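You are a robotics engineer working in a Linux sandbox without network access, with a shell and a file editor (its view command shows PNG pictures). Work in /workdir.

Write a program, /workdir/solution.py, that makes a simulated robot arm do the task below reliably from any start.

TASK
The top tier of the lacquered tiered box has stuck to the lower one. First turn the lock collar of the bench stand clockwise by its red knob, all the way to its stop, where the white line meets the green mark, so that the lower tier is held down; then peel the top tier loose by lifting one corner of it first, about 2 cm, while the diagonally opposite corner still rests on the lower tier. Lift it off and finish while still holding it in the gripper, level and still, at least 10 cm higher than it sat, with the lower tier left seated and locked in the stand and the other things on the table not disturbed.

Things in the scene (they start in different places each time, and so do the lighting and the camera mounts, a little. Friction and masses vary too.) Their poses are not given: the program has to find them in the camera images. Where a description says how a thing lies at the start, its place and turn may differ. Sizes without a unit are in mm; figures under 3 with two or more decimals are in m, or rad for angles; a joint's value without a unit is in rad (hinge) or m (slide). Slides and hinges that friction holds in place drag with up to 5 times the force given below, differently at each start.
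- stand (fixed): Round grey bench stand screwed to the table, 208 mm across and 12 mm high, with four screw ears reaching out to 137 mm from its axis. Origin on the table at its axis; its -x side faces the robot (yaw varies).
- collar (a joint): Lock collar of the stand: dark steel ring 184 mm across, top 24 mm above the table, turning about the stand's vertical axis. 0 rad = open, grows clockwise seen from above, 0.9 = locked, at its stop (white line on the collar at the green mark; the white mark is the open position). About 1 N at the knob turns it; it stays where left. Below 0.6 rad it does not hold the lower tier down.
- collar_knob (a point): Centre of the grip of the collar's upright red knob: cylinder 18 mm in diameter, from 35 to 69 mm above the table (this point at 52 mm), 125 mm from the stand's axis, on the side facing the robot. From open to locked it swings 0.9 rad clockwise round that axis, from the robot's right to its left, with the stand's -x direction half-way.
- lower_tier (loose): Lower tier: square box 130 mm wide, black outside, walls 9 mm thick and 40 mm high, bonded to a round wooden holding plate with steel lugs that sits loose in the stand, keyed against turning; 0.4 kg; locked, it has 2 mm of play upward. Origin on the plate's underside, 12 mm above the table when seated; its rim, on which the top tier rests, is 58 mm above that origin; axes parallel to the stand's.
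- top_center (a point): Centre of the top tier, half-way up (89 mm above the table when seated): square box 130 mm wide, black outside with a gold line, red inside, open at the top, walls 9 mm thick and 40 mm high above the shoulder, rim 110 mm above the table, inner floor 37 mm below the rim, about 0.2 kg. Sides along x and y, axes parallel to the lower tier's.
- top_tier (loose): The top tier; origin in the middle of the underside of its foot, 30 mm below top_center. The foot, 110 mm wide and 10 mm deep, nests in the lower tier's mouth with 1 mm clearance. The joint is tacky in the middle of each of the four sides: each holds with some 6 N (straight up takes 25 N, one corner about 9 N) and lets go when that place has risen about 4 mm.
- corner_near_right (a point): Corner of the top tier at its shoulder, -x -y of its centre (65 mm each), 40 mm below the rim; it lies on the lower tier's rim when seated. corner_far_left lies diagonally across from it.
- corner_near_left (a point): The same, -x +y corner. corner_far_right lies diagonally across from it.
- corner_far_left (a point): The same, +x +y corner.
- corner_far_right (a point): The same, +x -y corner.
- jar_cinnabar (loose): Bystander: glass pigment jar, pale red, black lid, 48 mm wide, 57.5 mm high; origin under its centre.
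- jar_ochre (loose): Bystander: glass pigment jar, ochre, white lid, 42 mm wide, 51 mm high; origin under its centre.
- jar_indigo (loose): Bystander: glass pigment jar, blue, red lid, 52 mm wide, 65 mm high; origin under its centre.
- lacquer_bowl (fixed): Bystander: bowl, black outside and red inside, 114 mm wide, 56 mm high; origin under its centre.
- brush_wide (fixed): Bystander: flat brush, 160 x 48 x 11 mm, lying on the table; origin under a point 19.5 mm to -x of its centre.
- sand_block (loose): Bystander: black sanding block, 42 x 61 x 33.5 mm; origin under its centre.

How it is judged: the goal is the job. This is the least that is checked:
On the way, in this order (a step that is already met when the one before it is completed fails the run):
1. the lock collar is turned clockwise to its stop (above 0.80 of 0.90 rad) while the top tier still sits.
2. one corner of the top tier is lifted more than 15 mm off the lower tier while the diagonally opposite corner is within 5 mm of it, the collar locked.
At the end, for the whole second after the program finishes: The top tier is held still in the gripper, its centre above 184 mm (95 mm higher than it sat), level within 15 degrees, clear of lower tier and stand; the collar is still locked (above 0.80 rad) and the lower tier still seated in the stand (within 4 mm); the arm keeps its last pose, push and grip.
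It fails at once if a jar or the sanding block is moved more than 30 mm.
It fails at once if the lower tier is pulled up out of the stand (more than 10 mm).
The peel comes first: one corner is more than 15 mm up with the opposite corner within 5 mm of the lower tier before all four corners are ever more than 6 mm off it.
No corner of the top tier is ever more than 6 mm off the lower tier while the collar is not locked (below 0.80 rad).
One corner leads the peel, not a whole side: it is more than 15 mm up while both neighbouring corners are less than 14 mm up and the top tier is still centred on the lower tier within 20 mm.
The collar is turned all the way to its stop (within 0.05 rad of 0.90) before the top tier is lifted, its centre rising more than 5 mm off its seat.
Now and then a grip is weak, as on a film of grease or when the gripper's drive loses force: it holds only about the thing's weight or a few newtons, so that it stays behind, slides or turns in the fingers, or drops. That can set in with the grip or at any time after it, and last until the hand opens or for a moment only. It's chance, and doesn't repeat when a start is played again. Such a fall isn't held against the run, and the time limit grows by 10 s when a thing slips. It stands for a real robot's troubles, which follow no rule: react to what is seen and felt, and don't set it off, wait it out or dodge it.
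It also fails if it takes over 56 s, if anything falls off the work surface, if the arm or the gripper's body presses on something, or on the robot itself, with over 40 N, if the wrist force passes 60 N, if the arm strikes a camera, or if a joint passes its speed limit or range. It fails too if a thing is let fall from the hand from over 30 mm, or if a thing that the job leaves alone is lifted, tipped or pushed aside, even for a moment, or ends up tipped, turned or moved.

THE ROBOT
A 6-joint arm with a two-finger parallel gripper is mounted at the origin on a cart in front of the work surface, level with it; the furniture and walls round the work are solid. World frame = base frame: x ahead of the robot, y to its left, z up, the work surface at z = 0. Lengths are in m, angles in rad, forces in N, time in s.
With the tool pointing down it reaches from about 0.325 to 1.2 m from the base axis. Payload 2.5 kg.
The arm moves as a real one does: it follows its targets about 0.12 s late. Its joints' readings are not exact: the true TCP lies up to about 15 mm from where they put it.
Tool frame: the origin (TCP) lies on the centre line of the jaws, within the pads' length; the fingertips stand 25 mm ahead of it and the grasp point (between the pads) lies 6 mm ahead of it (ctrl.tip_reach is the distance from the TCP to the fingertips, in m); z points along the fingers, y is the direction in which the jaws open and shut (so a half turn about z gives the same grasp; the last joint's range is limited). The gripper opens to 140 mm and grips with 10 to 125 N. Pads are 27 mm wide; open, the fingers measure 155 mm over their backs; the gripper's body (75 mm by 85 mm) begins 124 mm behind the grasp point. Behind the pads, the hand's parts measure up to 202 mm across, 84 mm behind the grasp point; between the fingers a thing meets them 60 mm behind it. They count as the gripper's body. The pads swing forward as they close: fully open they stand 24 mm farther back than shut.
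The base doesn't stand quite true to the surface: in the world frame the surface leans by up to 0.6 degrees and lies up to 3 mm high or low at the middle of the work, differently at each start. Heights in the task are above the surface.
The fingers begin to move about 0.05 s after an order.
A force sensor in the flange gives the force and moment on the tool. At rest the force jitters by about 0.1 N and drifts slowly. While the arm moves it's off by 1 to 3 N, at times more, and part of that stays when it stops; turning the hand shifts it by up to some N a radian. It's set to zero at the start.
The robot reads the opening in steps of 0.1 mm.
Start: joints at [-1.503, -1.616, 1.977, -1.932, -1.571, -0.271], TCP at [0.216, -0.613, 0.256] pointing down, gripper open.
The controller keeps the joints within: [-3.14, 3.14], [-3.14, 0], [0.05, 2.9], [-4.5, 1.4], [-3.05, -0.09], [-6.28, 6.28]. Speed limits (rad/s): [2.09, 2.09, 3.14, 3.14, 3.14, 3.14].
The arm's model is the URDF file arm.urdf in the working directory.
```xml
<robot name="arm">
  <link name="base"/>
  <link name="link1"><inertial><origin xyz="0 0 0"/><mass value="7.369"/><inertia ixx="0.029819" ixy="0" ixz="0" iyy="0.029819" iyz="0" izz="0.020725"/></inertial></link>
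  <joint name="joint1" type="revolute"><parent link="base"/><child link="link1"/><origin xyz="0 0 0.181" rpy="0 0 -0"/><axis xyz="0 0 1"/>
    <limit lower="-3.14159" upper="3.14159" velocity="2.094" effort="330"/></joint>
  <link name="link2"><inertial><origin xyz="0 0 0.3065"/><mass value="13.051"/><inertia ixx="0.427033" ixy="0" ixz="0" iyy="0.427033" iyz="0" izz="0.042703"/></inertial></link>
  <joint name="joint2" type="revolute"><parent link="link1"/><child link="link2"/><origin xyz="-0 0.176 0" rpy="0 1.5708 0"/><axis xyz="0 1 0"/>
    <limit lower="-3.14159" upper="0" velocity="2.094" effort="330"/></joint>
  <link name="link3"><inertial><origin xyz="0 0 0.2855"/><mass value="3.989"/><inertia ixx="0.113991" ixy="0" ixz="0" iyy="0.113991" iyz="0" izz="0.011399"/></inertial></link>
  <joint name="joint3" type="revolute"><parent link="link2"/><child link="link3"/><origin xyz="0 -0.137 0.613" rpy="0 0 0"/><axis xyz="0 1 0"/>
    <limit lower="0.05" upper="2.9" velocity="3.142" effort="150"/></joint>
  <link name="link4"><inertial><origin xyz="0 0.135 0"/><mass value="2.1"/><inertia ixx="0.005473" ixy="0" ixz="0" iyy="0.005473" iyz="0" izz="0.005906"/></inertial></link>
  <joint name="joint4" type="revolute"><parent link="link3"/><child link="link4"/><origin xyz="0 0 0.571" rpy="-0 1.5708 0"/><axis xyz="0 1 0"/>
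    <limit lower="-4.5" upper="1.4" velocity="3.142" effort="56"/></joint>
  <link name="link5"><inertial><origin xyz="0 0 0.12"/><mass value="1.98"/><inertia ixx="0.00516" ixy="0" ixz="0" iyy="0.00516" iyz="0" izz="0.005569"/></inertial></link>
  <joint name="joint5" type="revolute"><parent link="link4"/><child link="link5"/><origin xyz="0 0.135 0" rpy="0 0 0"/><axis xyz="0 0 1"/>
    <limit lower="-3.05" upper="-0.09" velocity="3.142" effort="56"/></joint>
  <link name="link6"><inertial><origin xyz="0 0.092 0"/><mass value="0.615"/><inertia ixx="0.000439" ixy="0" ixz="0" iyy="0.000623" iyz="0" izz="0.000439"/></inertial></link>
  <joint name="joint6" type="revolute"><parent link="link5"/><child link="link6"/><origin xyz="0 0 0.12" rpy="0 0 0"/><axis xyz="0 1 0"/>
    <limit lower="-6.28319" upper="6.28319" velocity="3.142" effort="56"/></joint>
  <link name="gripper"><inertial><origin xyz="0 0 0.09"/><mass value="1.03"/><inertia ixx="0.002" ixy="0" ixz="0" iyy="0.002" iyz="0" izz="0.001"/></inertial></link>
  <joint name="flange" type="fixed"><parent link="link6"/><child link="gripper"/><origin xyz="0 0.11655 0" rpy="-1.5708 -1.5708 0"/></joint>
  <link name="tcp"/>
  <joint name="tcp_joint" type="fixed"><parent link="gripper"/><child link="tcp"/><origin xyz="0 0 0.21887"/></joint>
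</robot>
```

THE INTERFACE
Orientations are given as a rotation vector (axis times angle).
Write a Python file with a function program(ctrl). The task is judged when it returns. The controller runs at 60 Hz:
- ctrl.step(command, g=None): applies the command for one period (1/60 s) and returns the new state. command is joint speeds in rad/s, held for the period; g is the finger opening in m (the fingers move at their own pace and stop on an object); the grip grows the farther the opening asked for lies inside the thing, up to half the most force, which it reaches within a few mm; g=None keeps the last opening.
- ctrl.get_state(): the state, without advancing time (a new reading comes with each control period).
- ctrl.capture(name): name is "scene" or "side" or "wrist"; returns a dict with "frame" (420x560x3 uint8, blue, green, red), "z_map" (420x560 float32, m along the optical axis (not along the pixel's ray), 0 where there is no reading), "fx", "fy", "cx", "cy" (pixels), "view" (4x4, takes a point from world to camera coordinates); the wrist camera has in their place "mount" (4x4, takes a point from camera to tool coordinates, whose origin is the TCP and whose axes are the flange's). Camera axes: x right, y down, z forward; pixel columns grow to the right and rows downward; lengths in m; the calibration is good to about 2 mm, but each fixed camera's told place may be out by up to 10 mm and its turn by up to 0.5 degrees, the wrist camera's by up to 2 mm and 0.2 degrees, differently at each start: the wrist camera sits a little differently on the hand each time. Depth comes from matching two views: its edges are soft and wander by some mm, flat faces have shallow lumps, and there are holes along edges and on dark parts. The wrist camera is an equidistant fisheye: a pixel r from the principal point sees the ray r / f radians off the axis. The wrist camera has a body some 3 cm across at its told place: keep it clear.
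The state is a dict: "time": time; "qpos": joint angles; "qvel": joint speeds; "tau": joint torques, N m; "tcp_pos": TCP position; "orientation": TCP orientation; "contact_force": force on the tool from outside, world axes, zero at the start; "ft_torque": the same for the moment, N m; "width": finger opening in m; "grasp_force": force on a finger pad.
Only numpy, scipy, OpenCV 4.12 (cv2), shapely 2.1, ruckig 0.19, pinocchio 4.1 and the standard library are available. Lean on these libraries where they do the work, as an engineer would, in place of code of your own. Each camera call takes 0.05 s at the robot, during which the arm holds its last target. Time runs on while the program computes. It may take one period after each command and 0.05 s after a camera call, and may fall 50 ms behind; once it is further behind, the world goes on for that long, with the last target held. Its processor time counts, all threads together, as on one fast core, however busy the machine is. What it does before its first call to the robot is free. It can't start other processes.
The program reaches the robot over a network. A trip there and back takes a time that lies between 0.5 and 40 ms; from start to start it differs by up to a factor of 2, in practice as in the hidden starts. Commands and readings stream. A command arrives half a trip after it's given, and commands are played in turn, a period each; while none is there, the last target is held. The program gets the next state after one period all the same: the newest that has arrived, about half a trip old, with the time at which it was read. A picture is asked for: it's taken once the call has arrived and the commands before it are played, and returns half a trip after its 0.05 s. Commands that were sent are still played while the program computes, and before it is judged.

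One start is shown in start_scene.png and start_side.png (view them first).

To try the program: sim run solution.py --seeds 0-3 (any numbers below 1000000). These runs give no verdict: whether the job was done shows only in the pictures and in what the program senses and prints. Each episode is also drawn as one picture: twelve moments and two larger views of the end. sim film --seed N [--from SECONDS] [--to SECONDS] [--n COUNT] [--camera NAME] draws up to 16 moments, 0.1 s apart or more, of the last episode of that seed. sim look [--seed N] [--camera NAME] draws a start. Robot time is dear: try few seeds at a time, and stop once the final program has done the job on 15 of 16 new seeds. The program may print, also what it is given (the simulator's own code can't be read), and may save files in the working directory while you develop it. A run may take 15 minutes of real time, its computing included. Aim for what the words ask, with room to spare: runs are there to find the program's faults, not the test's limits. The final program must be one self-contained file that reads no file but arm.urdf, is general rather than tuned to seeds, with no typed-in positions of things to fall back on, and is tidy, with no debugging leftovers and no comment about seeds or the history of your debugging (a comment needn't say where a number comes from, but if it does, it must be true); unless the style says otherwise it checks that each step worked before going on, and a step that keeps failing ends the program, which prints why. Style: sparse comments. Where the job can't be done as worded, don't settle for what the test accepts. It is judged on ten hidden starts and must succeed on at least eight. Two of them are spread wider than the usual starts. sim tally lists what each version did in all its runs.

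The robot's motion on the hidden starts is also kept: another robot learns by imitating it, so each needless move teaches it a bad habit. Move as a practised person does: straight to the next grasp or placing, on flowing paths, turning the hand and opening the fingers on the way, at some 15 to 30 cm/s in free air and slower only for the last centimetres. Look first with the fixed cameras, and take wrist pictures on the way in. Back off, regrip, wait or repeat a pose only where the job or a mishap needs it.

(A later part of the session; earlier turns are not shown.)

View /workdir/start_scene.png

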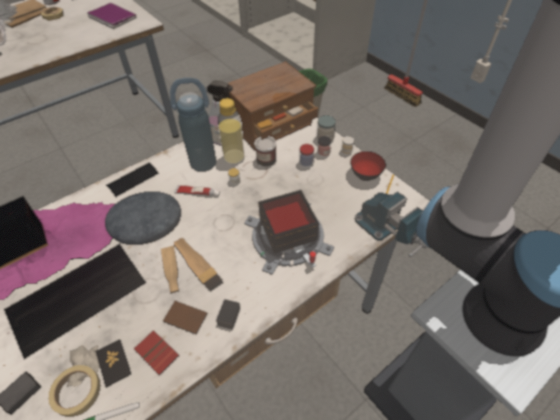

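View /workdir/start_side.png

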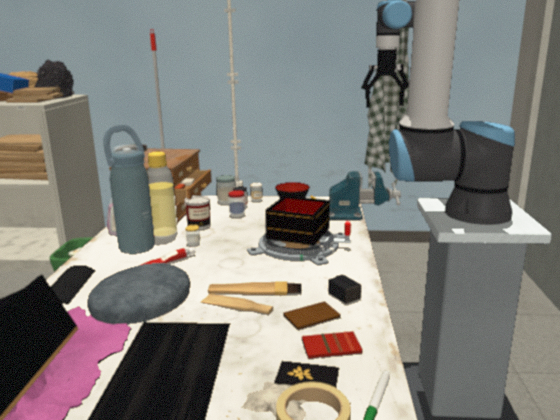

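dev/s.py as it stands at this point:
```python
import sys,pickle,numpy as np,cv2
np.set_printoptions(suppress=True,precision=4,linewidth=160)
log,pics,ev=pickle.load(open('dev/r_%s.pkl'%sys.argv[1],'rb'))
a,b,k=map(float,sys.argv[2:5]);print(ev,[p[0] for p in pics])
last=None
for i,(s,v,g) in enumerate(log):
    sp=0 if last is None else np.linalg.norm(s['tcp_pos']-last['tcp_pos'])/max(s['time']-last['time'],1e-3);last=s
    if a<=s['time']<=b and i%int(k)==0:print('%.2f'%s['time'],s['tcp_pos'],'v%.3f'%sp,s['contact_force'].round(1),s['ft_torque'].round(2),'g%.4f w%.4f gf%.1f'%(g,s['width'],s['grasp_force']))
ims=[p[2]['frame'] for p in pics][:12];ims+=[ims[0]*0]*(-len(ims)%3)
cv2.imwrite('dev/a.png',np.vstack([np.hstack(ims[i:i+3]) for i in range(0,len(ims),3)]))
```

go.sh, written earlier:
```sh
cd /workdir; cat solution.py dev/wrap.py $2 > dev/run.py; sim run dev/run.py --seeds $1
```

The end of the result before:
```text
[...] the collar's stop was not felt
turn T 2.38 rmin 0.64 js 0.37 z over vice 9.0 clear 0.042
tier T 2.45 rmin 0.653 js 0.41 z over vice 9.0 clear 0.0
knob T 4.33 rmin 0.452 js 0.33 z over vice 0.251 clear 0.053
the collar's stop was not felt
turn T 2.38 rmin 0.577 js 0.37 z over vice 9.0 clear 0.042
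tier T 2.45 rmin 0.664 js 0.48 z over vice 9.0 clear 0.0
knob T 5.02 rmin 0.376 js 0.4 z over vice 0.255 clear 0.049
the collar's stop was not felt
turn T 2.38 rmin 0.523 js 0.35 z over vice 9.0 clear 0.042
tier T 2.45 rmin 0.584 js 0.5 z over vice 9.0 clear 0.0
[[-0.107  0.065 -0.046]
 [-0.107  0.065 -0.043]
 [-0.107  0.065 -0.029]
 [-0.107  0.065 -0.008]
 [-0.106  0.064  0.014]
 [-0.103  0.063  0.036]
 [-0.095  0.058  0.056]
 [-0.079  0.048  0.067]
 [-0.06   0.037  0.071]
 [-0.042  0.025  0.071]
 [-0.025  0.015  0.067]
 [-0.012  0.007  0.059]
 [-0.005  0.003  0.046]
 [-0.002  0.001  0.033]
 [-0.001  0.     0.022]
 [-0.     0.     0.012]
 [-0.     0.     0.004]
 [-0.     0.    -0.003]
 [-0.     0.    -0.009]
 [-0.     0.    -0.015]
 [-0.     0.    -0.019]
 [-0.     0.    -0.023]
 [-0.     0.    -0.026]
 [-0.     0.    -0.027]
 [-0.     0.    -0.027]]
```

```bash
cd /workdir; sh dev/go.sh 0-1;  python dev/s.py 527105 3 30 4
```

```text
seed 0: ran (14.0 s, 0.06 s of it while the program computed)
  peaks (forces smoothed over 0.04 s; joint_speed as a share of its limit): {'wrist_N': 24.41, 'joint_speed': 0.44}
  printed:
      4.96 reach_knob -> True  kb 0.197 w 0.0520 gf 0 
      6.94 turn_collar -> None  kb 0.197 w 0.0170 gf 16 
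      9.59 reach_tier_from_knob -> True  kb -0.447 w 0.1401 gf 0 
      9.83 grip_tier -> True  kb -0.447 w 0.1278 gf 75 [  1.3   0.6 -25.2]
    corner heights after the peel, mm: [19.5  9.5  9.6 -0.3]
      11.07 peel -> True  kb -0.447 w 0.1275 gf 79 [  1.4   0.7 -25.1]
    lifted 120 mm, tilt 0.8 deg, slip 0.6 mm
      12.70 lift -> True  kb -0.447 w 0.1275 gf 78 [  1.4   0.7 -25.3]
    done
      tag 527105
seed 1: ran (13.75 s)
  peaks (forces smoothed over 0.04 s; joint_speed as a share of its limit): {'wrist_N': 27.25, 'joint_speed': 0.38}
  printed:
      4.59 reach_knob -> True  kb 0.225 w 0.0520 gf 0 
      6.69 turn_collar -> None  kb 0.225 w 0.0170 gf 16 
      9.34 reach_tier_from_knob -> True  kb -0.447 w 0.1401 gf 0 
      9.57 grip_tier -> True  kb -0.447 w 0.1278 gf 76 [  1.4   0.8 -25.7]
    corner heights after the peel, mm: [19.8  9.6  9.7 -0.4]
      10.81 peel -> True  kb -0.447 w 0.1276 gf 78 [  1.5   0.7 -25.6]
    lifted 120 mm, tilt 0.1 deg, slip 0.5 mm
      12.45 lift -> True  kb -0.447 w 0.1276 gf 78 [  1.4   0.8 -25.7]
    done
      tag 566342
seed 0 drawn, picture: /workdir/pics/film_12_0.png
seed 1 drawn, picture: /workdir/pics/film_12_1.png
2 run
[('reach_knob', 0.1583), ('turn_collar', 5.2417), ('reach_tier_from_knob', 7.0917), ('grip_tier', 9.5917), ('peel', 9.8333), ('lift', 11.0667)] [0.05, 0.1583, 3.4917, 8.4083, 9.8333, 11.0667, 12.7]
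3.04 [0.3881 0.1275 0.2436] v0.299 [-4.8 -0.9  1. ] [0.01 0.12 0.03] g0.0520 w0.0520 gf0.0
3.11 [0.3876 0.1474 0.2412] v0.301 [-3.8 -0.5 -0.5] [-0.02  0.14  0.04] g0.0520 w0.0520 gf0.0
3.17 [0.3869 0.1671 0.2384] v0.299 [-5.5 -1.7 -0.5] [-0.01  0.16  0.03] g0.0520 w0.0520 gf0.0
3.24 [0.3861 0.1868 0.2348] v0.300 [-4.6 -2.   0.5] [-0.01  0.16  0.03] g0.0520 w0.0520 gf0.0
3.31 [0.3853 0.2063 0.2305] v0.301 [-4.3 -2.7 -0.5] [-0.02  0.16  0.04] g0.0520 w0.0520 gf0.0
3.38 [0.3845 0.2255 0.2251] v0.299 [-5.5 -2.1 -0.1] [0.01 0.15 0.04] g0.0520 w0.0520 gf0.0
3.44 [0.3837 0.2442 0.2183] v0.298 [-5.6 -1.4  1.4] [0.04 0.17 0.03] g0.0520 w0.0520 gf0.0
3.56 [0.382  0.2689 0.2055] v0.177 [-5.  -3.6  0.1] [-0.13  0.21  0.04] g0.0520 w0.0520 gf0.0
3.62 [0.3821 0.2803 0.1977] v0.226 [-5.6 -2.6 -0.1] [-0.06  0.17  0.03] g0.0520 w0.0520 gf0.0
3.69 [0.3825 0.2921 0.1868] v0.244 [-5.6 -1.4  0.2] [0.1  0.2  0.04] g0.0520 w0.0520 gf0.0
3.76 [0.3832 0.302  0.1746] v0.229 [-4.9 -0.8  0.4] [0.13 0.19 0.04] g0.0520 w0.0520 gf0.0
3.83 [0.3842 0.3092 0.1625] v0.200 [-4.5 -0.9 -0.4] [0.11 0.17 0.04] g0.0520 w0.0520 gf0.0
3.89 [0.3857 0.3142 0.1515] v0.172 [-4.7 -0.8 -1. ] [0.07 0.17 0.04] g0.0520 w0.0520 gf0.0
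3.96 [0.3871 0.3175 0.1417] v0.150 [-5.5 -0.8 -0.5] [0.04 0.17 0.05] g0.0520 w0.0520 gf0.0
4.03 [0.3882 0.3196 0.1328] v0.132 [-5.2 -0.2 -0.2] [0.04 0.15 0.04] g0.0520 w0.0520 gf0.0
4.09 [0.3888 0.3208 0.1245] v0.122 [-4.9 -1.3 -0.3] [0.01 0.17 0.04] g0.0520 w0.0520 gf0.0
4.16 [0.389  0.3214 0.1169] v0.109 [-4.9 -2.2 -0.5] [0.   0.18 0.04] g0.0520 w0.0520 gf0.0
4.22 [0.389  0.3217 0.1101] v0.098 [-4.3 -2.1 -0.1] [-0.02  0.16  0.03] g0.0520 w0.0520 gf0.0
4.29 [0.389  0.3219 0.1041] v0.085 [-5.2 -1.3 -0.6] [-0.03  0.18  0.04] g0.0520 w0.0520 gf0.0
4.36 [0.389  0.322  0.0989] v0.075 [-5.5 -1.7 -1.4] [-0.04  0.2   0.04] g0.0520 w0.0520 gf0.0
4.42 [0.389  0.322  0.0943] v0.065 [-5.5 -1.2 -0.6] [-0.02  0.19  0.04] g0.0520 w0.0520 gf0.0
4.49 [0.389  0.3221 0.0904] v0.056 [-4.9 -1.2 -0.1] [-0.02  0.17  0.04] g0.0520 w0.0520 gf0.0
4.56 [0.389  0.3221 0.0869] v0.050 [-4.8 -1.  -0.5] [-0.03  0.18  0.05] g0.0520 w0.0520 gf0.0
4.62 [0.389  0.3221 0.0839] v0.040 [-5.4 -1.8 -0.2] [-0.03  0.2   0.04] g0.0520 w0.0520 gf0.0
4.69 [0.389  0.3221 0.0815] v0.032 [-5.5 -1.7 -0.2] [-0.02  0.19  0.04] g0.0520 w0.0520 gf0.0
4.76 [0.3889 0.3221 0.0797] v0.023 [-5.1 -1.7 -0.7] [-0.04  0.18  0.03] g0.0520 w0.0520 gf0.0
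4.83 [0.389  0.3221 0.0787] v0.012 [-5.3 -1.5 -0.7] [-0.03  0.18  0.04] g0.0520 w0.0520 gf0.0
4.89 [0.389  0.3221 0.0782] v0.006 [-5.2 -1.5 -0.6] [-0.04  0.19  0.05] g0.0520 w0.0520 gf0.0
4.96 [0.389  0.3221 0.078 ] v0.001 [-5.3 -1.4 -0.5] [-0.03  0.19  0.04] g0.0520 w0.0520 gf0.0
5.03 [0.389  0.3221 0.078 ] v0.001 [-5.4 -1.4 -0.6] [-0.03  0.19  0.03] g0.0165 w0.0496 gf0.0
5.09 [0.389  0.3221 0.0779] v0.001 [-5.3 -1.4 -0.5] [-0.03  0.2   0.04] g0.0165 w0.0338 gf0.0
5.16 [0.389  0.3222 0.078 ] v0.004 [-6.2 -1.3  0.3] [-0.2   0.29  0.05] g0.0165 w0.0181 gf0.6
5.22 [0.3891 0.3221 0.078 ] v0.001 [-7.7 -2.2  3.9] [-0.25  0.91  0.05] g0.0165 w0.0170 gf14.5
5.29 [0.3891 0.3221 0.078 ] v0.001 [-7.6 -2.6  3.9] [-0.31  0.84  0.04] g0.0165 w0.0170 gf14.5
5.36 [0.3891 0.3225 0.078 ] v0.013 [-8.3 -4.2  5.7] [-0.85  1.1   0.06] g0.0165 w0.0170 gf14.7
5.42 [0.3895 0.3244 0.078 ] v0.040 [-9.2 -4.6  5.8] [-0.83  1.47  0.06] g0.0165 w0.0170 gf14.7
5.49 [0.3903 0.3283 0.078 ] v0.071 [-10.5  -4.5   6.7] [-0.68  2.07  0.07] g0.0165 w0.0170 gf14.8
5.56 [0.3918 0.3341 0.078 ] v0.101 [-13.6  -2.    9.1] [-0.22  3.19  0.08] g0.0165 w0.0170 gf15.0
5.62 [0.394  0.3411 0.0781] v0.114 [-16.6   0.1   9.7] [0.36 4.21 0.08] g0.0165 w0.0170 gf15.1
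5.69 [0.3967 0.3484 0.0782] v0.119 [-17.8   1.4  11.6] [0.88 4.84 0.07] g0.0165 w0.0170 gf15.1
5.76 [0.3999 0.3557 0.0783] v0.121 [-18.7   3.   10.7] [1.42 5.16 0.08] g0.0165 w0.0170 gf15.1
5.83 [0.4036 0.3629 0.0784] v0.121 [-18.4   4.1  10.3] [1.86 5.28 0.07] g0.0165 w0.0170 gf15.1
5.89 [0.4077 0.3696 0.0785] v0.115 [-18.    5.1   9.5] [2.3  5.21 0.05] g0.0165 w0.0170 gf15.0
5.96 [0.4116 0.3754 0.0786] v0.098 [-16.4   6.9   8. ] [2.49 4.89 0.05] g0.0165 w0.0170 gf14.9
6.03 [0.415  0.3799 0.0786] v0.077 [-15.8   7.7   6.7] [2.49 4.48 0.05] g0.0165 w0.0170 gf14.8
6.09 [0.4177 0.3833 0.0787] v0.060 [-13.7   7.1   4.4] [2.33 4.02 0.05] g0.0165 w0.0170 gf14.7
6.16 [0.4199 0.3859 0.0788] v0.046 [-13.3   6.5   5.2] [2.18 3.67 0.03] g0.0165 w0.0170 gf14.7
6.22 [0.4216 0.3878 0.0789] v0.035 [-12.1   4.4   4.2] [1.91 3.33 0.03] g0.0165 w0.0170 gf14.6
6.29 [0.4229 0.3892 0.0789] v0.026 [-11.2   4.7   3.9] [1.75 3.02 0.03] g0.0165 w0.0170 gf14.6
6.36 [0.4239 0.3903 0.0789] v0.021 [-10.1   4.4   3.4] [1.56 2.79 0.04] g0.0165 w0.0170 gf14.6
6.42 [0.4247 0.3911 0.0789] v0.015 [-10.1   3.8   2.8] [1.38 2.59 0.04] g0.0165 w0.0170 gf14.5
6.49 [0.4254 0.3918 0.0789] v0.013 [-9.5  3.6  2.6] [1.25 2.43 0.04] g0.0165 w0.0170 gf14.5
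6.56 [0.426  0.3924 0.0789] v0.013 [-9.5  2.7  2.2] [1.14 2.32 0.04] g0.0165 w0.0170 gf14.5
6.62 [0.4265 0.393  0.0789] v0.012 [-9.   3.1  2.4] [1.08 2.23 0.04] g0.0165 w0.0170 gf14.5
6.69 [0.4271 0.3935 0.079 ] v0.012 [-7.9  3.3  2.1] [1.04 2.15 0.05] g0.0165 w0.0170 gf14.5
6.76 [0.4277 0.3941 0.079 ] v0.012 [-8.6  3.1  1.9] [1.   2.11 0.04] g0.0165 w0.0170 gf14.5
6.83 [0.4283 0.3946 0.079 ] v0.012 [-8.   2.9  1.6] [0.96 2.06 0.04] g0.0165 w0.0170 gf14.5
6.89 [0.4288 0.3951 0.0789] v0.006 [-13.3  -1.8   8.1] [-0.71  3.85  0.06] g0.0165 w0.0170 gf15.1
6.96 [0.429  0.3953 0.0788] v0.005 [-20.7  -9.   17.8] [-3.28  6.41  0.08] g0.0520 w0.0170 gf16.4
7.03 [0.429  0.3953 0.0788] v0.007 [-2.2 -0.1 -0.7] [0.   0.05 0.02] g0.0520 w0.0230 gf0.0
7.09 [0.4291 0.3953 0.0789] v0.001 [-2.9  0.4 -0.4] [0.04 0.1  0.01] g0.0520 w0.0395 gf0.0
7.16 [0.429  0.3953 0.0789] v0.001 [-2.6  0.5 -0.1] [0.04 0.1  0.02] g0.0520 w0.0516 gf0.0
7.22 [0.4289 0.3952 0.0792] v0.011 [-2.5  0.5 -1. ] [0.04 0.09 0.02] g0.0520 w0.0520 gf0.0
7.29 [0.4287 0.3951 0.0813] v0.051 [-2.6  0.  -2.4] [0.02 0.09 0.01] g0.0520 w0.0520 gf0.0
7.36 [0.4285 0.3949 0.0875] v0.122 [-2.1  0.2 -2. ] [0.03 0.1  0.02] g0.0520 w0.0520 gf0.0
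7.42 [0.4284 0.3948 0.0983] v0.182 [-2.8  0.8 -1.9] [0.04 0.09 0.01] g0.0520 w0.0520 gf0.0
7.49 [0.4286 0.3946 0.1119] v0.211 [-2.4  1.2  0.3] [0.07 0.08 0.01] g0.1400 w0.0520 gf0.0
7.56 [0.4289 0.3942 0.1263] v0.220 [-1.9  1.  -0.4] [0.07 0.1  0.02] g0.1400 w0.0660 gf0.0
7.62 [0.4295 0.3933 0.1409] v0.219 [-2.7  0.9 -1.4] [0.09 0.13 0.  ] g0.1400 w0.0826 gf0.0
7.69 [0.4308 0.3915 0.1554] v0.219 [-3.3  1.3  0.3] [0.13 0.17 0.01] g0.1400 w0.0994 gf0.0
7.76 [0.4338 0.3878 0.1691] v0.219 [-3.6  1.8  1.4] [0.19 0.23 0.01] g0.1400 w0.1160 gf0.0
7.83 [0.4391 0.3814 0.1807] v0.213 [-3.6  1.8  0.9] [0.16 0.24 0.01] g0.1400 w0.1327 gf0.0
7.89 [0.4466 0.3726 0.1888] v0.212 [-2.8  1.4  1.2] [0.1  0.18 0.01] g0.1400 w0.1399 gf0.0
7.96 [0.4552 0.3623 0.1937] v0.216 [-4.2  0.3  0.6] [0.04 0.16 0.02] g0.1400 w0.1401 gf0.0
8.03 [0.4644 0.3514 0.196 ] v0.216 [-4.   0.3 -0.6] [0.04 0.16 0.03] g0.1400 w0.1401 gf0.0
8.09 [0.4737 0.3405 0.1964] v0.214 [-4.2  0.3  1.1] [0.01 0.13 0.03] g0.1400 w0.1401 gf0.0
8.16 [0.4827 0.3298 0.195 ] v0.207 [-4.5 -1.1  0.1] [-0.05  0.11  0.04] g0.1400 w0.1401 gf0.0
8.22 [0.491  0.3201 0.1919] v0.191 [-4.7 -0.7  1.4] [-0.07  0.11  0.04] g0.1400 w0.1401 gf0.0
8.29 [0.4981 0.3119 0.1867] v0.172 [-3.3 -1.7  0.6] [-0.12  0.08  0.03] g0.1400 w0.1401 gf0.0
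8.36 [0.5033 0.3059 0.1796] v0.155 [-3.9 -2.8  0.4] [-0.14  0.05  0.03] g0.1400 w0.1401 gf0.0
8.47 [0.5075 0.3006 0.1675] v0.081 [-4.4 -1.3  0.5] [-0.06  0.15  0.03] g0.1400 w0.1401 gf0.0
8.54 [0.509  0.2995 0.1616] v0.101 [-4.2 -0.3  0.4] [-0.    0.15  0.03] g0.1400 w0.1401 gf0.0
8.61 [0.5103 0.2989 0.1543] v0.114 [-4.5 -1.8 -0.9] [-0.04  0.15  0.03] g0.1400 w0.1401 gf0.0
8.68 [0.5114 0.2988 0.1469] v0.111 [-4.1 -1.4 -0.6] [-0.03  0.14  0.03] g0.1400 w0.1401 gf0.0
8.74 [0.5124 0.299  0.1399] v0.103 [-3.8 -0.7 -0.1] [-0.02  0.14  0.03] g0.1400 w0.1401 gf0.0
8.81 [0.5133 0.2993 0.1335] v0.092 [-4.2 -0.6 -0.6] [-0.03  0.14  0.04] g0.1400 w0.1401 gf0.0
8.88 [0.5139 0.2995 0.1278] v0.081 [-4.5 -0.7 -1. ] [-0.02  0.13  0.03] g0.1400 w0.1401 gf0.0
8.94 [0.5142 0.2996 0.1228] v0.073 [-5.3 -1.3 -0.3] [-0.04  0.16  0.04] g0.1400 w0.1401 gf0.0
9.01 [0.5144 0.2996 0.1183] v0.065 [-4.8 -1.2  0.4] [-0.04  0.16  0.03] g0.1400 w0.1401 gf0.0
9.07 [0.5144 0.2997 0.1143] v0.058 [-4.8 -1.5  0.1] [-0.05  0.17  0.03] g0.1400 w0.1401 gf0.0
9.14 [0.5145 0.2997 0.1106] v0.052 [-4.1 -0.7  0.2] [-0.03  0.14  0.03] g0.1400 w0.1401 gf0.0
9.21 [0.5145 0.2998 0.1073] v0.047 [-4.8 -1.4 -0.2] [-0.03  0.15  0.03] g0.1400 w0.1401 gf0.0
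9.28 [0.5146 0.2998 0.1044] v0.043 [-4.5 -0.6  0.9] [-0.03  0.15  0.03] g0.1400 w0.1401 gf0.0
9.34 [0.5146 0.2998 0.1017] v0.039 [-3.6 -0.4 -0.1] [-0.03  0.13  0.03] g0.1400 w0.1401 gf0.0
9.41 [0.5146 0.2999 0.0994] v0.031 [-4.7 -0.8 -0.1] [-0.03  0.16  0.03] g0.1400 w0.1401 gf0.0
9.47 [0.5146 0.2999 0.0977] v0.022 [-4.1 -1.2 -0.4] [-0.05  0.14  0.02] g0.1400 w0.1401 gf0.0
9.54 [0.5146 0.2999 0.0968] v0.009 [-4.1 -1.1 -0.8] [-0.04  0.15  0.03] g0.1400 w0.1401 gf0.0
9.61 [0.5146 0.2999 0.0965] v0.003 [-4.2 -1.2 -0.2] [-0.05  0.15  0.04] g0.1200 w0.1401 gf0.0
9.68 [0.5147 0.2999 0.0964] v0.001 [-4.5 -1.4 -0.5] [-0.04  0.15  0.03] g0.1200 w0.1341 gf0.0
9.74 [0.5155 0.3001 0.0973] v0.003 [-6.3 -0.5  7.7] [-0.22  1.03  0.  ] g0.1200 w0.1278 gf74.2
9.87 [0.5155 0.3001 0.0972] v0.000 [-5.3 -0.5 11. ] [-0.22  0.72  0.02] g0.1200 w0.1278 gf74.6
9.93 [0.5155 0.3001 0.0972] v0.000 [-5.  -0.4 10.3] [-0.16  0.53  0.  ] g0.1200 w0.1278 gf74.7
10.00 [0.5154 0.3001 0.0973] v0.001 [-3.6 -1.4  5.9] [ 0.21 -0.19  0.03] g0.1200 w0.1278 gf74.2
10.07 [0.5153 0.3001 0.0974] v0.003 [-3.6 -0.6  3.7] [ 0.5  -0.4  -0.02] g0.1200 w0.1278 gf74.2
10.13 [0.5152 0.3001 0.0976] v0.005 [-3.2 -0.   1.8] [ 0.39 -0.52  0.04] g0.1200 w0.1278 gf74.0
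10.20 [0.5152 0.3001 0.0982] v0.009 [-3.6 -0.3  1.8] [ 0.33 -0.55  0.03] g0.1200 w0.1278 gf74.1
10.27 [0.5153 0.3001 0.0988] v0.009 [-3.2 -0.4 -0.9] [ 0.43 -0.75  0.02] g0.1200 w0.1276 gf74.9
10.33 [0.5153 0.3001 0.0995] v0.010 [-3.1 -0.6 -2.8] [ 0.26 -0.56  0.02] g0.1200 w0.1276 gf75.6
10.40 [0.5152 0.3001 0.1002] v0.011 [-1.5  0.7 -7. ] [ 0.52 -1.33  0.04] g0.1200 w0.1276 gf77.2
10.47 [0.5154 0.3001 0.101 ] v0.014 [ 0.3  1.4 -8. ] [ 0.56 -1.89  0.01] g0.1200 w0.1275 gf77.8
10.53 [0.5156 0.3002 0.1021] v0.016 [-4.1 -1.5 -2.1] [-0.07 -0.36 -0.  ] g0.1200 w0.1275 gf78.3
10.60 [0.5157 0.3002 0.103 ] v0.013 [-4.9 -1.5 -1.3] [-0.1   0.04  0.03] g0.1200 w0.1275 gf78.3
10.67 [0.5158 0.3003 0.1039] v0.014 [-4.9 -1.7 -1.1] [-0.08  0.12  0.02] g0.1200 w0.1275 gf78.3
10.73 [0.516  0.3003 0.1047] v0.012 [-5.2 -1.9 -1.3] [-0.2  -0.01  0.02] g0.1200 w0.1275 gf78.3
10.80 [0.5162 0.3004 0.1055] v0.012 [-5.8 -1.8 -0.3] [-0.14  0.04  0.02] g0.1200 w0.1275 gf78.4
10.87 [0.5163 0.3005 0.1061] v0.009 [-6.1 -1.5  0.1] [-0.08  0.13  0.04] g0.1200 w0.1275 gf78.5
10.93 [0.5165 0.3005 0.1066] v0.007 [-5.9 -1.4  0.2] [-0.06  0.22  0.03] g0.1200 w0.1275 gf78.5
11.00 [0.5165 0.3006 0.1068] v0.003 [-5.6 -1.2 -0. ] [-0.06  0.22  0.04] g0.1200 w0.1275 gf78.5
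11.12 [0.5166 0.3006 0.107 ] v0.002 [-6.  -1.5  0.2] [-0.05  0.14  0.04] g0.1200 w0.1275 gf78.6
11.18 [0.5166 0.3006 0.107 ] v0.001 [-5.6 -1.3 -0. ] [-0.05  0.08  0.04] g0.1200 w0.1275 gf78.6
11.25 [0.5165 0.3006 0.1072] v0.004 [-5.2 -1.4 -1.5] [-0.07 -0.05  0.04] g0.1200 w0.1275 gf78.5
11.32 [0.5164 0.3005 0.1078] v0.015 [-5.1 -1.4 -3.8] [ 0.01 -0.15  0.04] g0.1200 w0.1275 gf78.2
11.38 [0.5163 0.3005 0.1097] v0.038 [-5.  -0.7 -3.5] [ 0.12 -0.19  0.03] g0.1200 w0.1275 gf78.2
11.45 [0.5162 0.3005 0.1134] v0.067 [-4.4 -1.1 -4.5] [ 0.1  -0.21  0.02] g0.1200 w0.1275 gf78.2
11.52 [0.5163 0.3005 0.1193] v0.101 [-4.2 -0.8 -4.1] [ 0.12 -0.24  0.03] g0.1200 w0.1275 gf78.2
11.58 [0.5166 0.3005 0.1272] v0.130 [-4.  -0.3 -3.7] [ 0.13 -0.25  0.02] g0.1200 w0.1275 gf78.2
11.65 [0.5171 0.3008 0.1366] v0.149 [-3.4 -0.9 -2.1] [ 0.1  -0.21  0.03] g0.1200 w0.1275 gf78.2
11.72 [0.5176 0.301  0.1467] v0.154 [-3.8 -1.4 -2.5] [ 0.06 -0.11  0.02] g0.1200 w0.1275 gf78.3
11.78 [0.5181 0.3012 0.1572] v0.158 [-3.6 -1.5 -2.7] [ 0.02 -0.01  0.03] g0.1200 w0.1275 gf78.3
11.85 [0.5185 0.3014 0.1677] v0.157 [-5.2 -1.8 -2.4] [-0.04  0.12  0.03] g0.1200 w0.1275 gf78.3
11.92 [0.5186 0.3015 0.178 ] v0.152 [-3.7 -0.9 -2. ] [-0.02  0.15  0.03] g0.1200 w0.1275 gf78.3
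11.98 [0.5188 0.3016 0.1878] v0.144 [-4.4 -1.4 -2.4] [-0.05  0.15  0.03] g0.1200 w0.1275 gf78.3
12.05 [0.519  0.3016 0.1967] v0.125 [-4.6 -0.5 -3.1] [-0.03  0.13  0.04] g0.1200 w0.1275 gf78.3
12.12 [0.5191 0.3016 0.2042] v0.101 [-3.9 -0.8 -1.8] [-0.03  0.12  0.03] g0.1200 w0.1275 gf78.3
12.18 [0.5191 0.3016 0.2098] v0.073 [-4.3 -0.6 -2.4] [-0.03  0.13  0.03] g0.1200 w0.1275 gf78.3
12.25 [0.5191 0.3017 0.2136] v0.048 [-4.6  0.1 -1.9] [-0.01  0.14  0.03] g0.1200 w0.1275 gf78.3
12.32 [0.5191 0.3016 0.2157] v0.025 [-4.5 -0.1 -2.5] [-0.01  0.13  0.03] g0.1200 w0.1275 gf78.3
12.38 [0.5191 0.3016 0.2167] v0.010 [-5.  -0.2 -2.1] [-0.02  0.15  0.04] g0.1200 w0.1275 gf78.3
12.45 [0.519  0.3016 0.217 ] v0.004 [-4.9 -0.5 -2.4] [-0.01  0.14  0.04] g0.1200 w0.1275 gf78.3
12.52 [0.519  0.3016 0.2171] v0.002 [-4.4 -0.4 -2.9] [-0.02  0.14  0.03] g0.1200 w0.1275 gf78.3
12.58 [0.5189 0.3016 0.2171] v0.001 [-4.4 -0.4 -2.6] [-0.03  0.13  0.03] g0.1200 w0.1275 gf78.3
12.65 [0.5189 0.3016 0.2171] v0.001 [-4.4 -0.4 -2.5] [-0.01  0.13  0.04] g0.1200 w0.1275 gf78.3
```

View /workdir/dev/a.png

View /workdir/pics/film_12_0.png

```bash
cd /workdir; sim film --seed 0 --from 9.6 --to 11.8 --n 12 --camera side; python - <<'E'
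import pickle,numpy as np,pinocchio as pin
for t in('527105','566342'):
  log,pics,ev=pickle.load(open('dev/r_%s.pkl'%t,'rb'));e=dict(ev)
  L=[s for s,v,g in log if e['turn_collar']-.3<=s['time']<e['reach_tier_from_knob']]
  for s in L[::6]+L[-16:]:print('%.2f'%s['time'],(pin.exp3(s['orientation']).T@(s['contact_force']-L[0]['contact_force'])).round(1))
E
```

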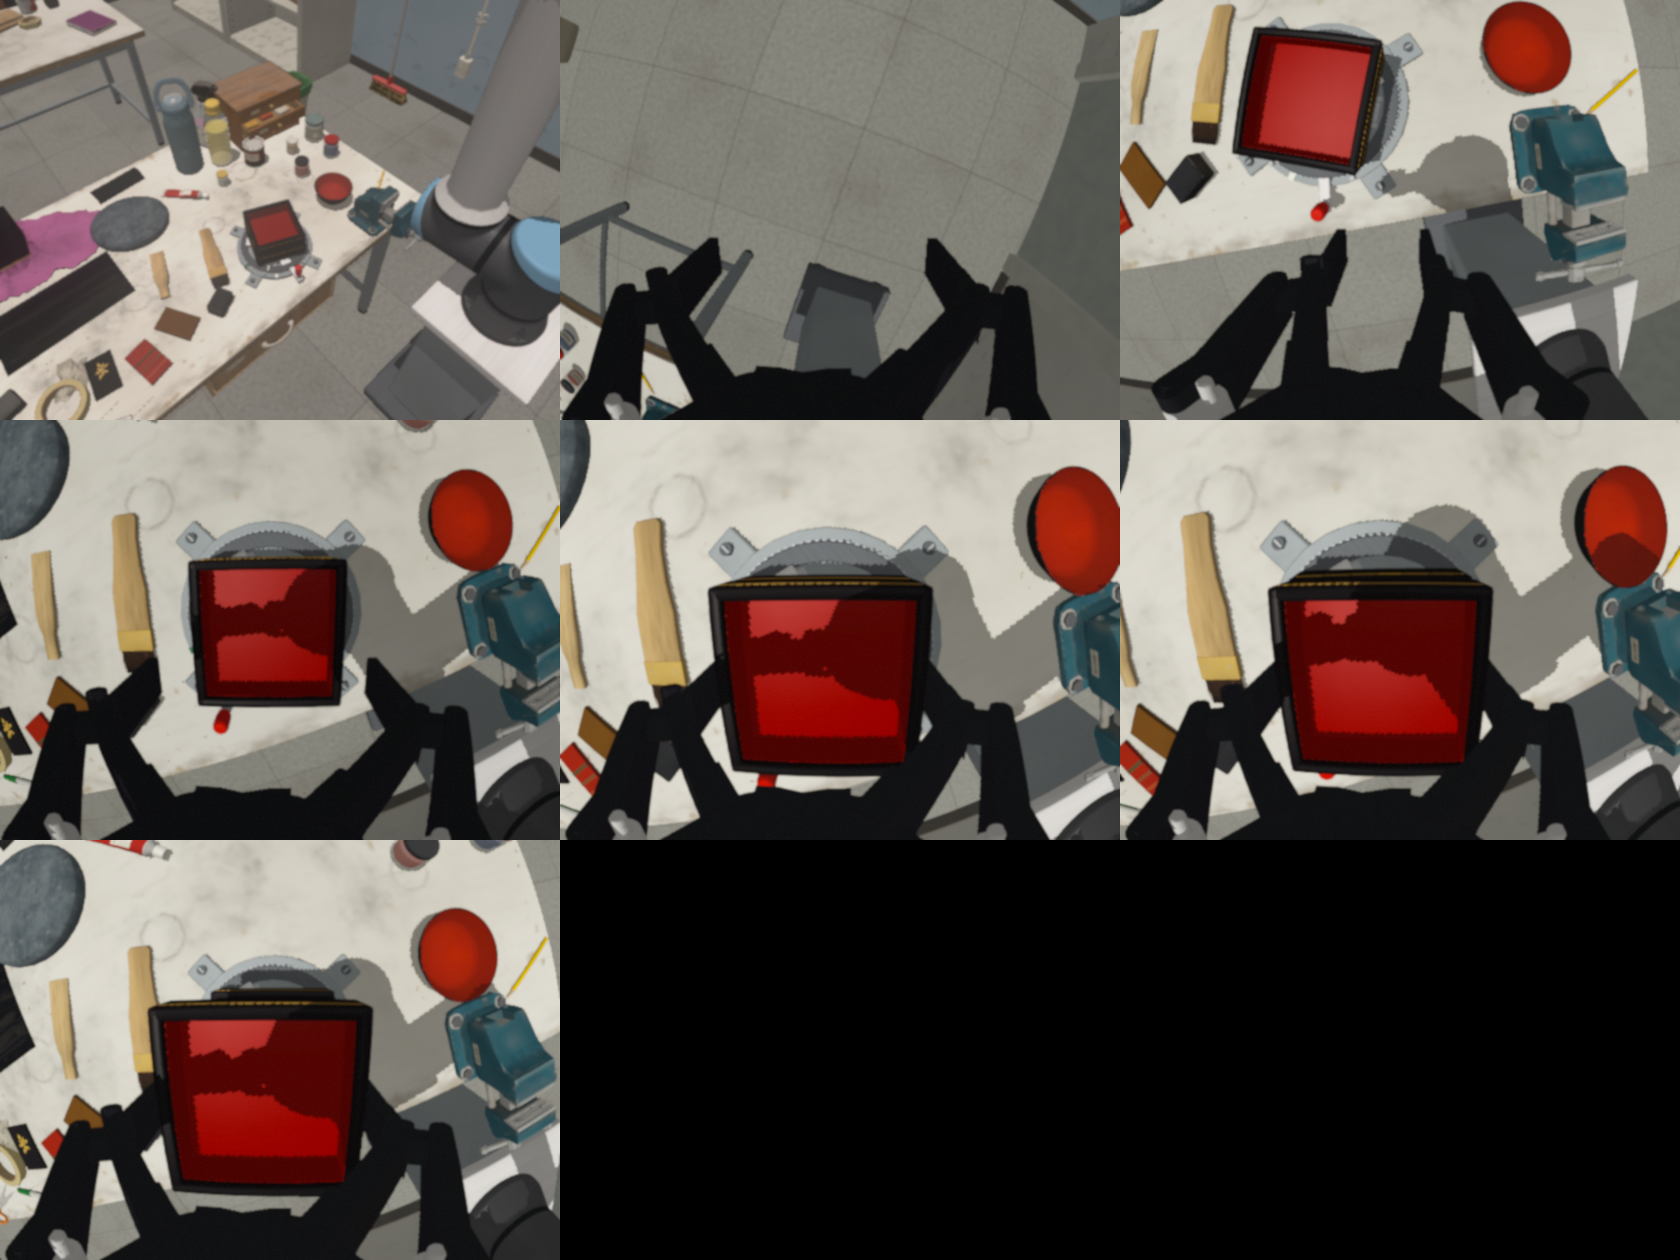

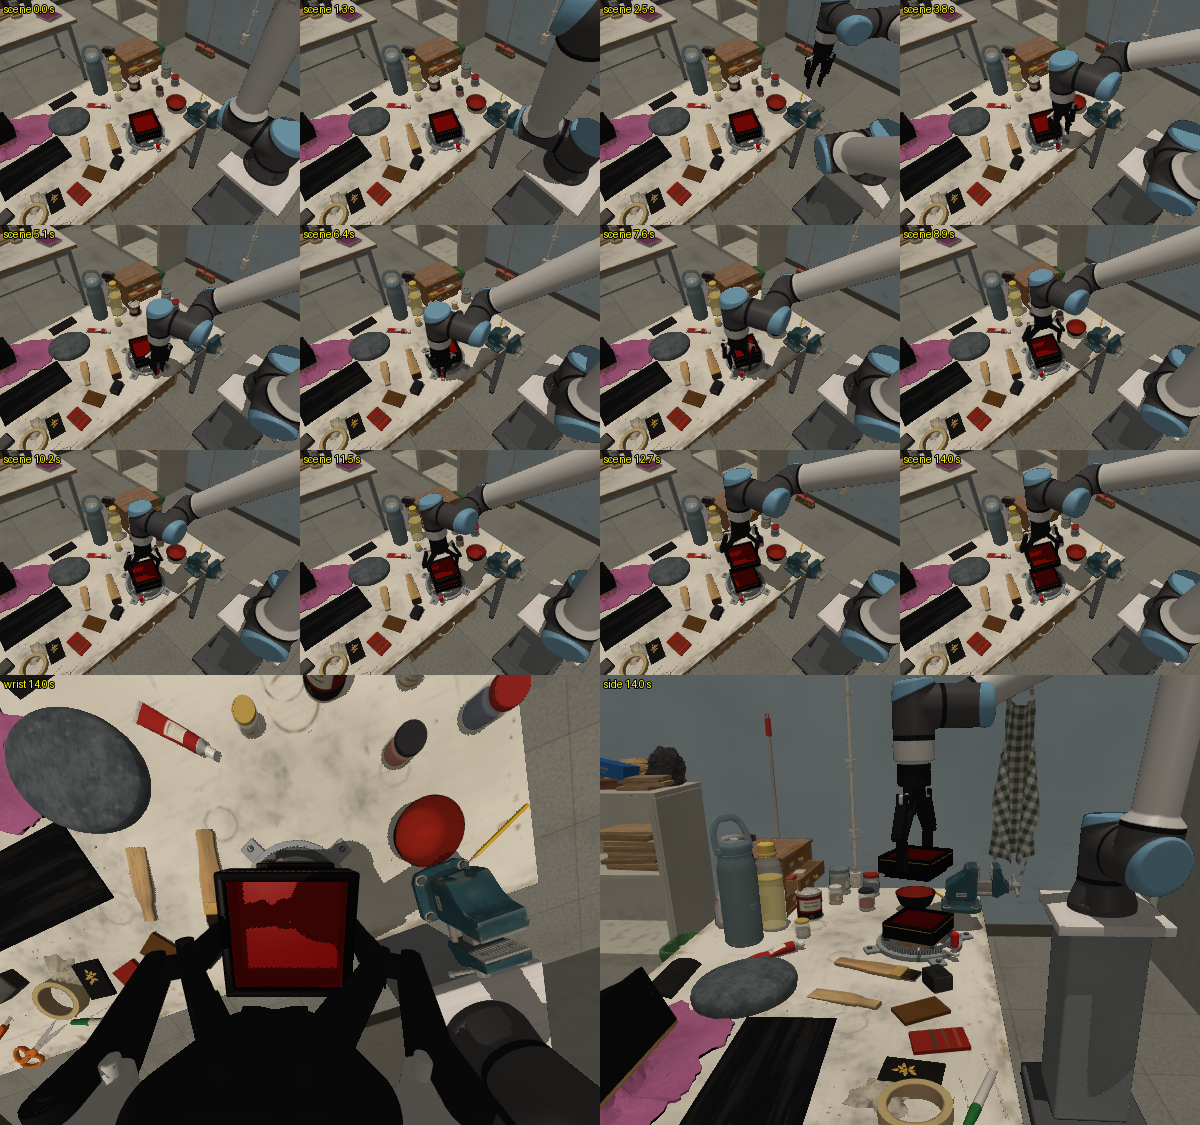

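```text
picture: /workdir/pics/part_0_0.png
4.94 [0. 0. 0.]
5.04 [-0.3  0.4  0.1]
5.14 [-0.2  0.1  0.2]
5.24 [-2.2  1.3 -4.2]
5.34 [-2.3  3.2 -5.5]
5.44 [-3.5  4.2 -7. ]
5.54 [-6.9  3.2 -8.5]
5.64 [-12.1   2.8 -10.7]
5.74 [-13.3   2.  -12.3]
5.84 [-13.8   1.4 -10. ]
5.94 [-13.8   0.1  -8.2]
6.04 [-12.7   0.1  -6.7]
6.14 [-11.3  -0.1  -5.9]
6.24 [-9.5  0.2 -4.2]
6.34 [-8.1 -0.6 -3.7]
6.44 [-7.  -0.4 -3. ]
6.54 [-6.  -0.  -2.9]
6.64 [-5.5 -0.5 -2.7]
6.74 [-5.6 -0.6 -2.2]
6.84 [-5.2 -0.5 -1.6]
6.94 [ -4.9  14.  -16.6]
7.04 [ 0.4 -3.2 -0.2]
6.83 [-5.1 -0.7 -1.9]
6.84 [-5.2 -0.5 -1.6]
6.86 [-5.3 -0.5 -1.8]
6.88 [-5.2  3.2 -4.1]
6.89 [-5.   6.3 -8.5]
6.91 [ -5.4   9.  -11.4]
6.92 [ -5.3  11.5 -14.1]
6.94 [ -4.9  14.  -16.6]
6.96 [ -4.2  16.6 -18.3]
6.97 [ -4.1  16.  -20. ]
6.99 [ -3.4  13.4 -18.7]
7.01 [ 0.2 -3.4 -0.1]
7.03 [ 0.9 -3.1  0.4]
7.04 [ 0.4 -3.2 -0.2]
7.06 [ 0.5 -3.1 -0. ]
7.08 [ 0.4 -3.1 -0. ]
4.58 [0. 0. 0.]
4.67 [-0.5 -0.1  0.1]
4.78 [-1.3 -2.1 -3.5]
4.88 [-2.1 -3.2 -4.9]
4.97 [-2.2  2.  -2.6]
5.08 [-3.8  4.4 -2.1]
5.17 [-9.3  5.1 -8.4]
5.28 [-13.8   5.5 -14.7]
5.38 [-16.9   5.3 -17.4]
5.47 [-17.3   5.6 -19.4]
5.58 [-16.6   5.5 -20.4]
5.67 [-14.7   4.6 -18. ]
5.78 [-12.8   5.1 -15.5]
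5.88 [-11.2   5.4 -13.5]
5.97 [-10.8   5.5 -12.1]
6.08 [ -8.    5.7 -11.5]
6.17 [ -8.3   5.6 -10.2]
6.28 [ -8.2   5.4 -10.1]
6.38 [-8.4  5.4 -9.7]
6.47 [-6.8  5.4 -9.4]
6.58 [-7.2  4.9 -9.8]
6.67 [ -7.1  14.1 -13.1]
6.78 [ 1.6  1.8 -0.6]
6.58 [-7.2  4.9 -9.8]
6.59 [-6.9  5.3 -9.6]
6.61 [-7.   5.3 -9.5]
6.62 [ -6.8   5.2 -10.1]
6.64 [ -7.    9.3 -11.1]
6.66 [ -7.3  12.1 -12.5]
6.67 [ -7.1  14.1 -13.1]
6.69 [ -7.   16.1 -14.1]
6.71 [ -7.4  17.9 -14.6]
6.72 [ -6.8  17.3 -14.8]
6.74 [ -5.9  14.7 -13.6]
6.76 [ 0.9  0.  -0.6]
6.78 [ 1.6  1.8 -0.6]
6.79 [ 1.8  1.4 -0.4]
6.81 [ 1.8  1.3 -0.4]
6.83 [ 1.6  1.5 -0.7]
```

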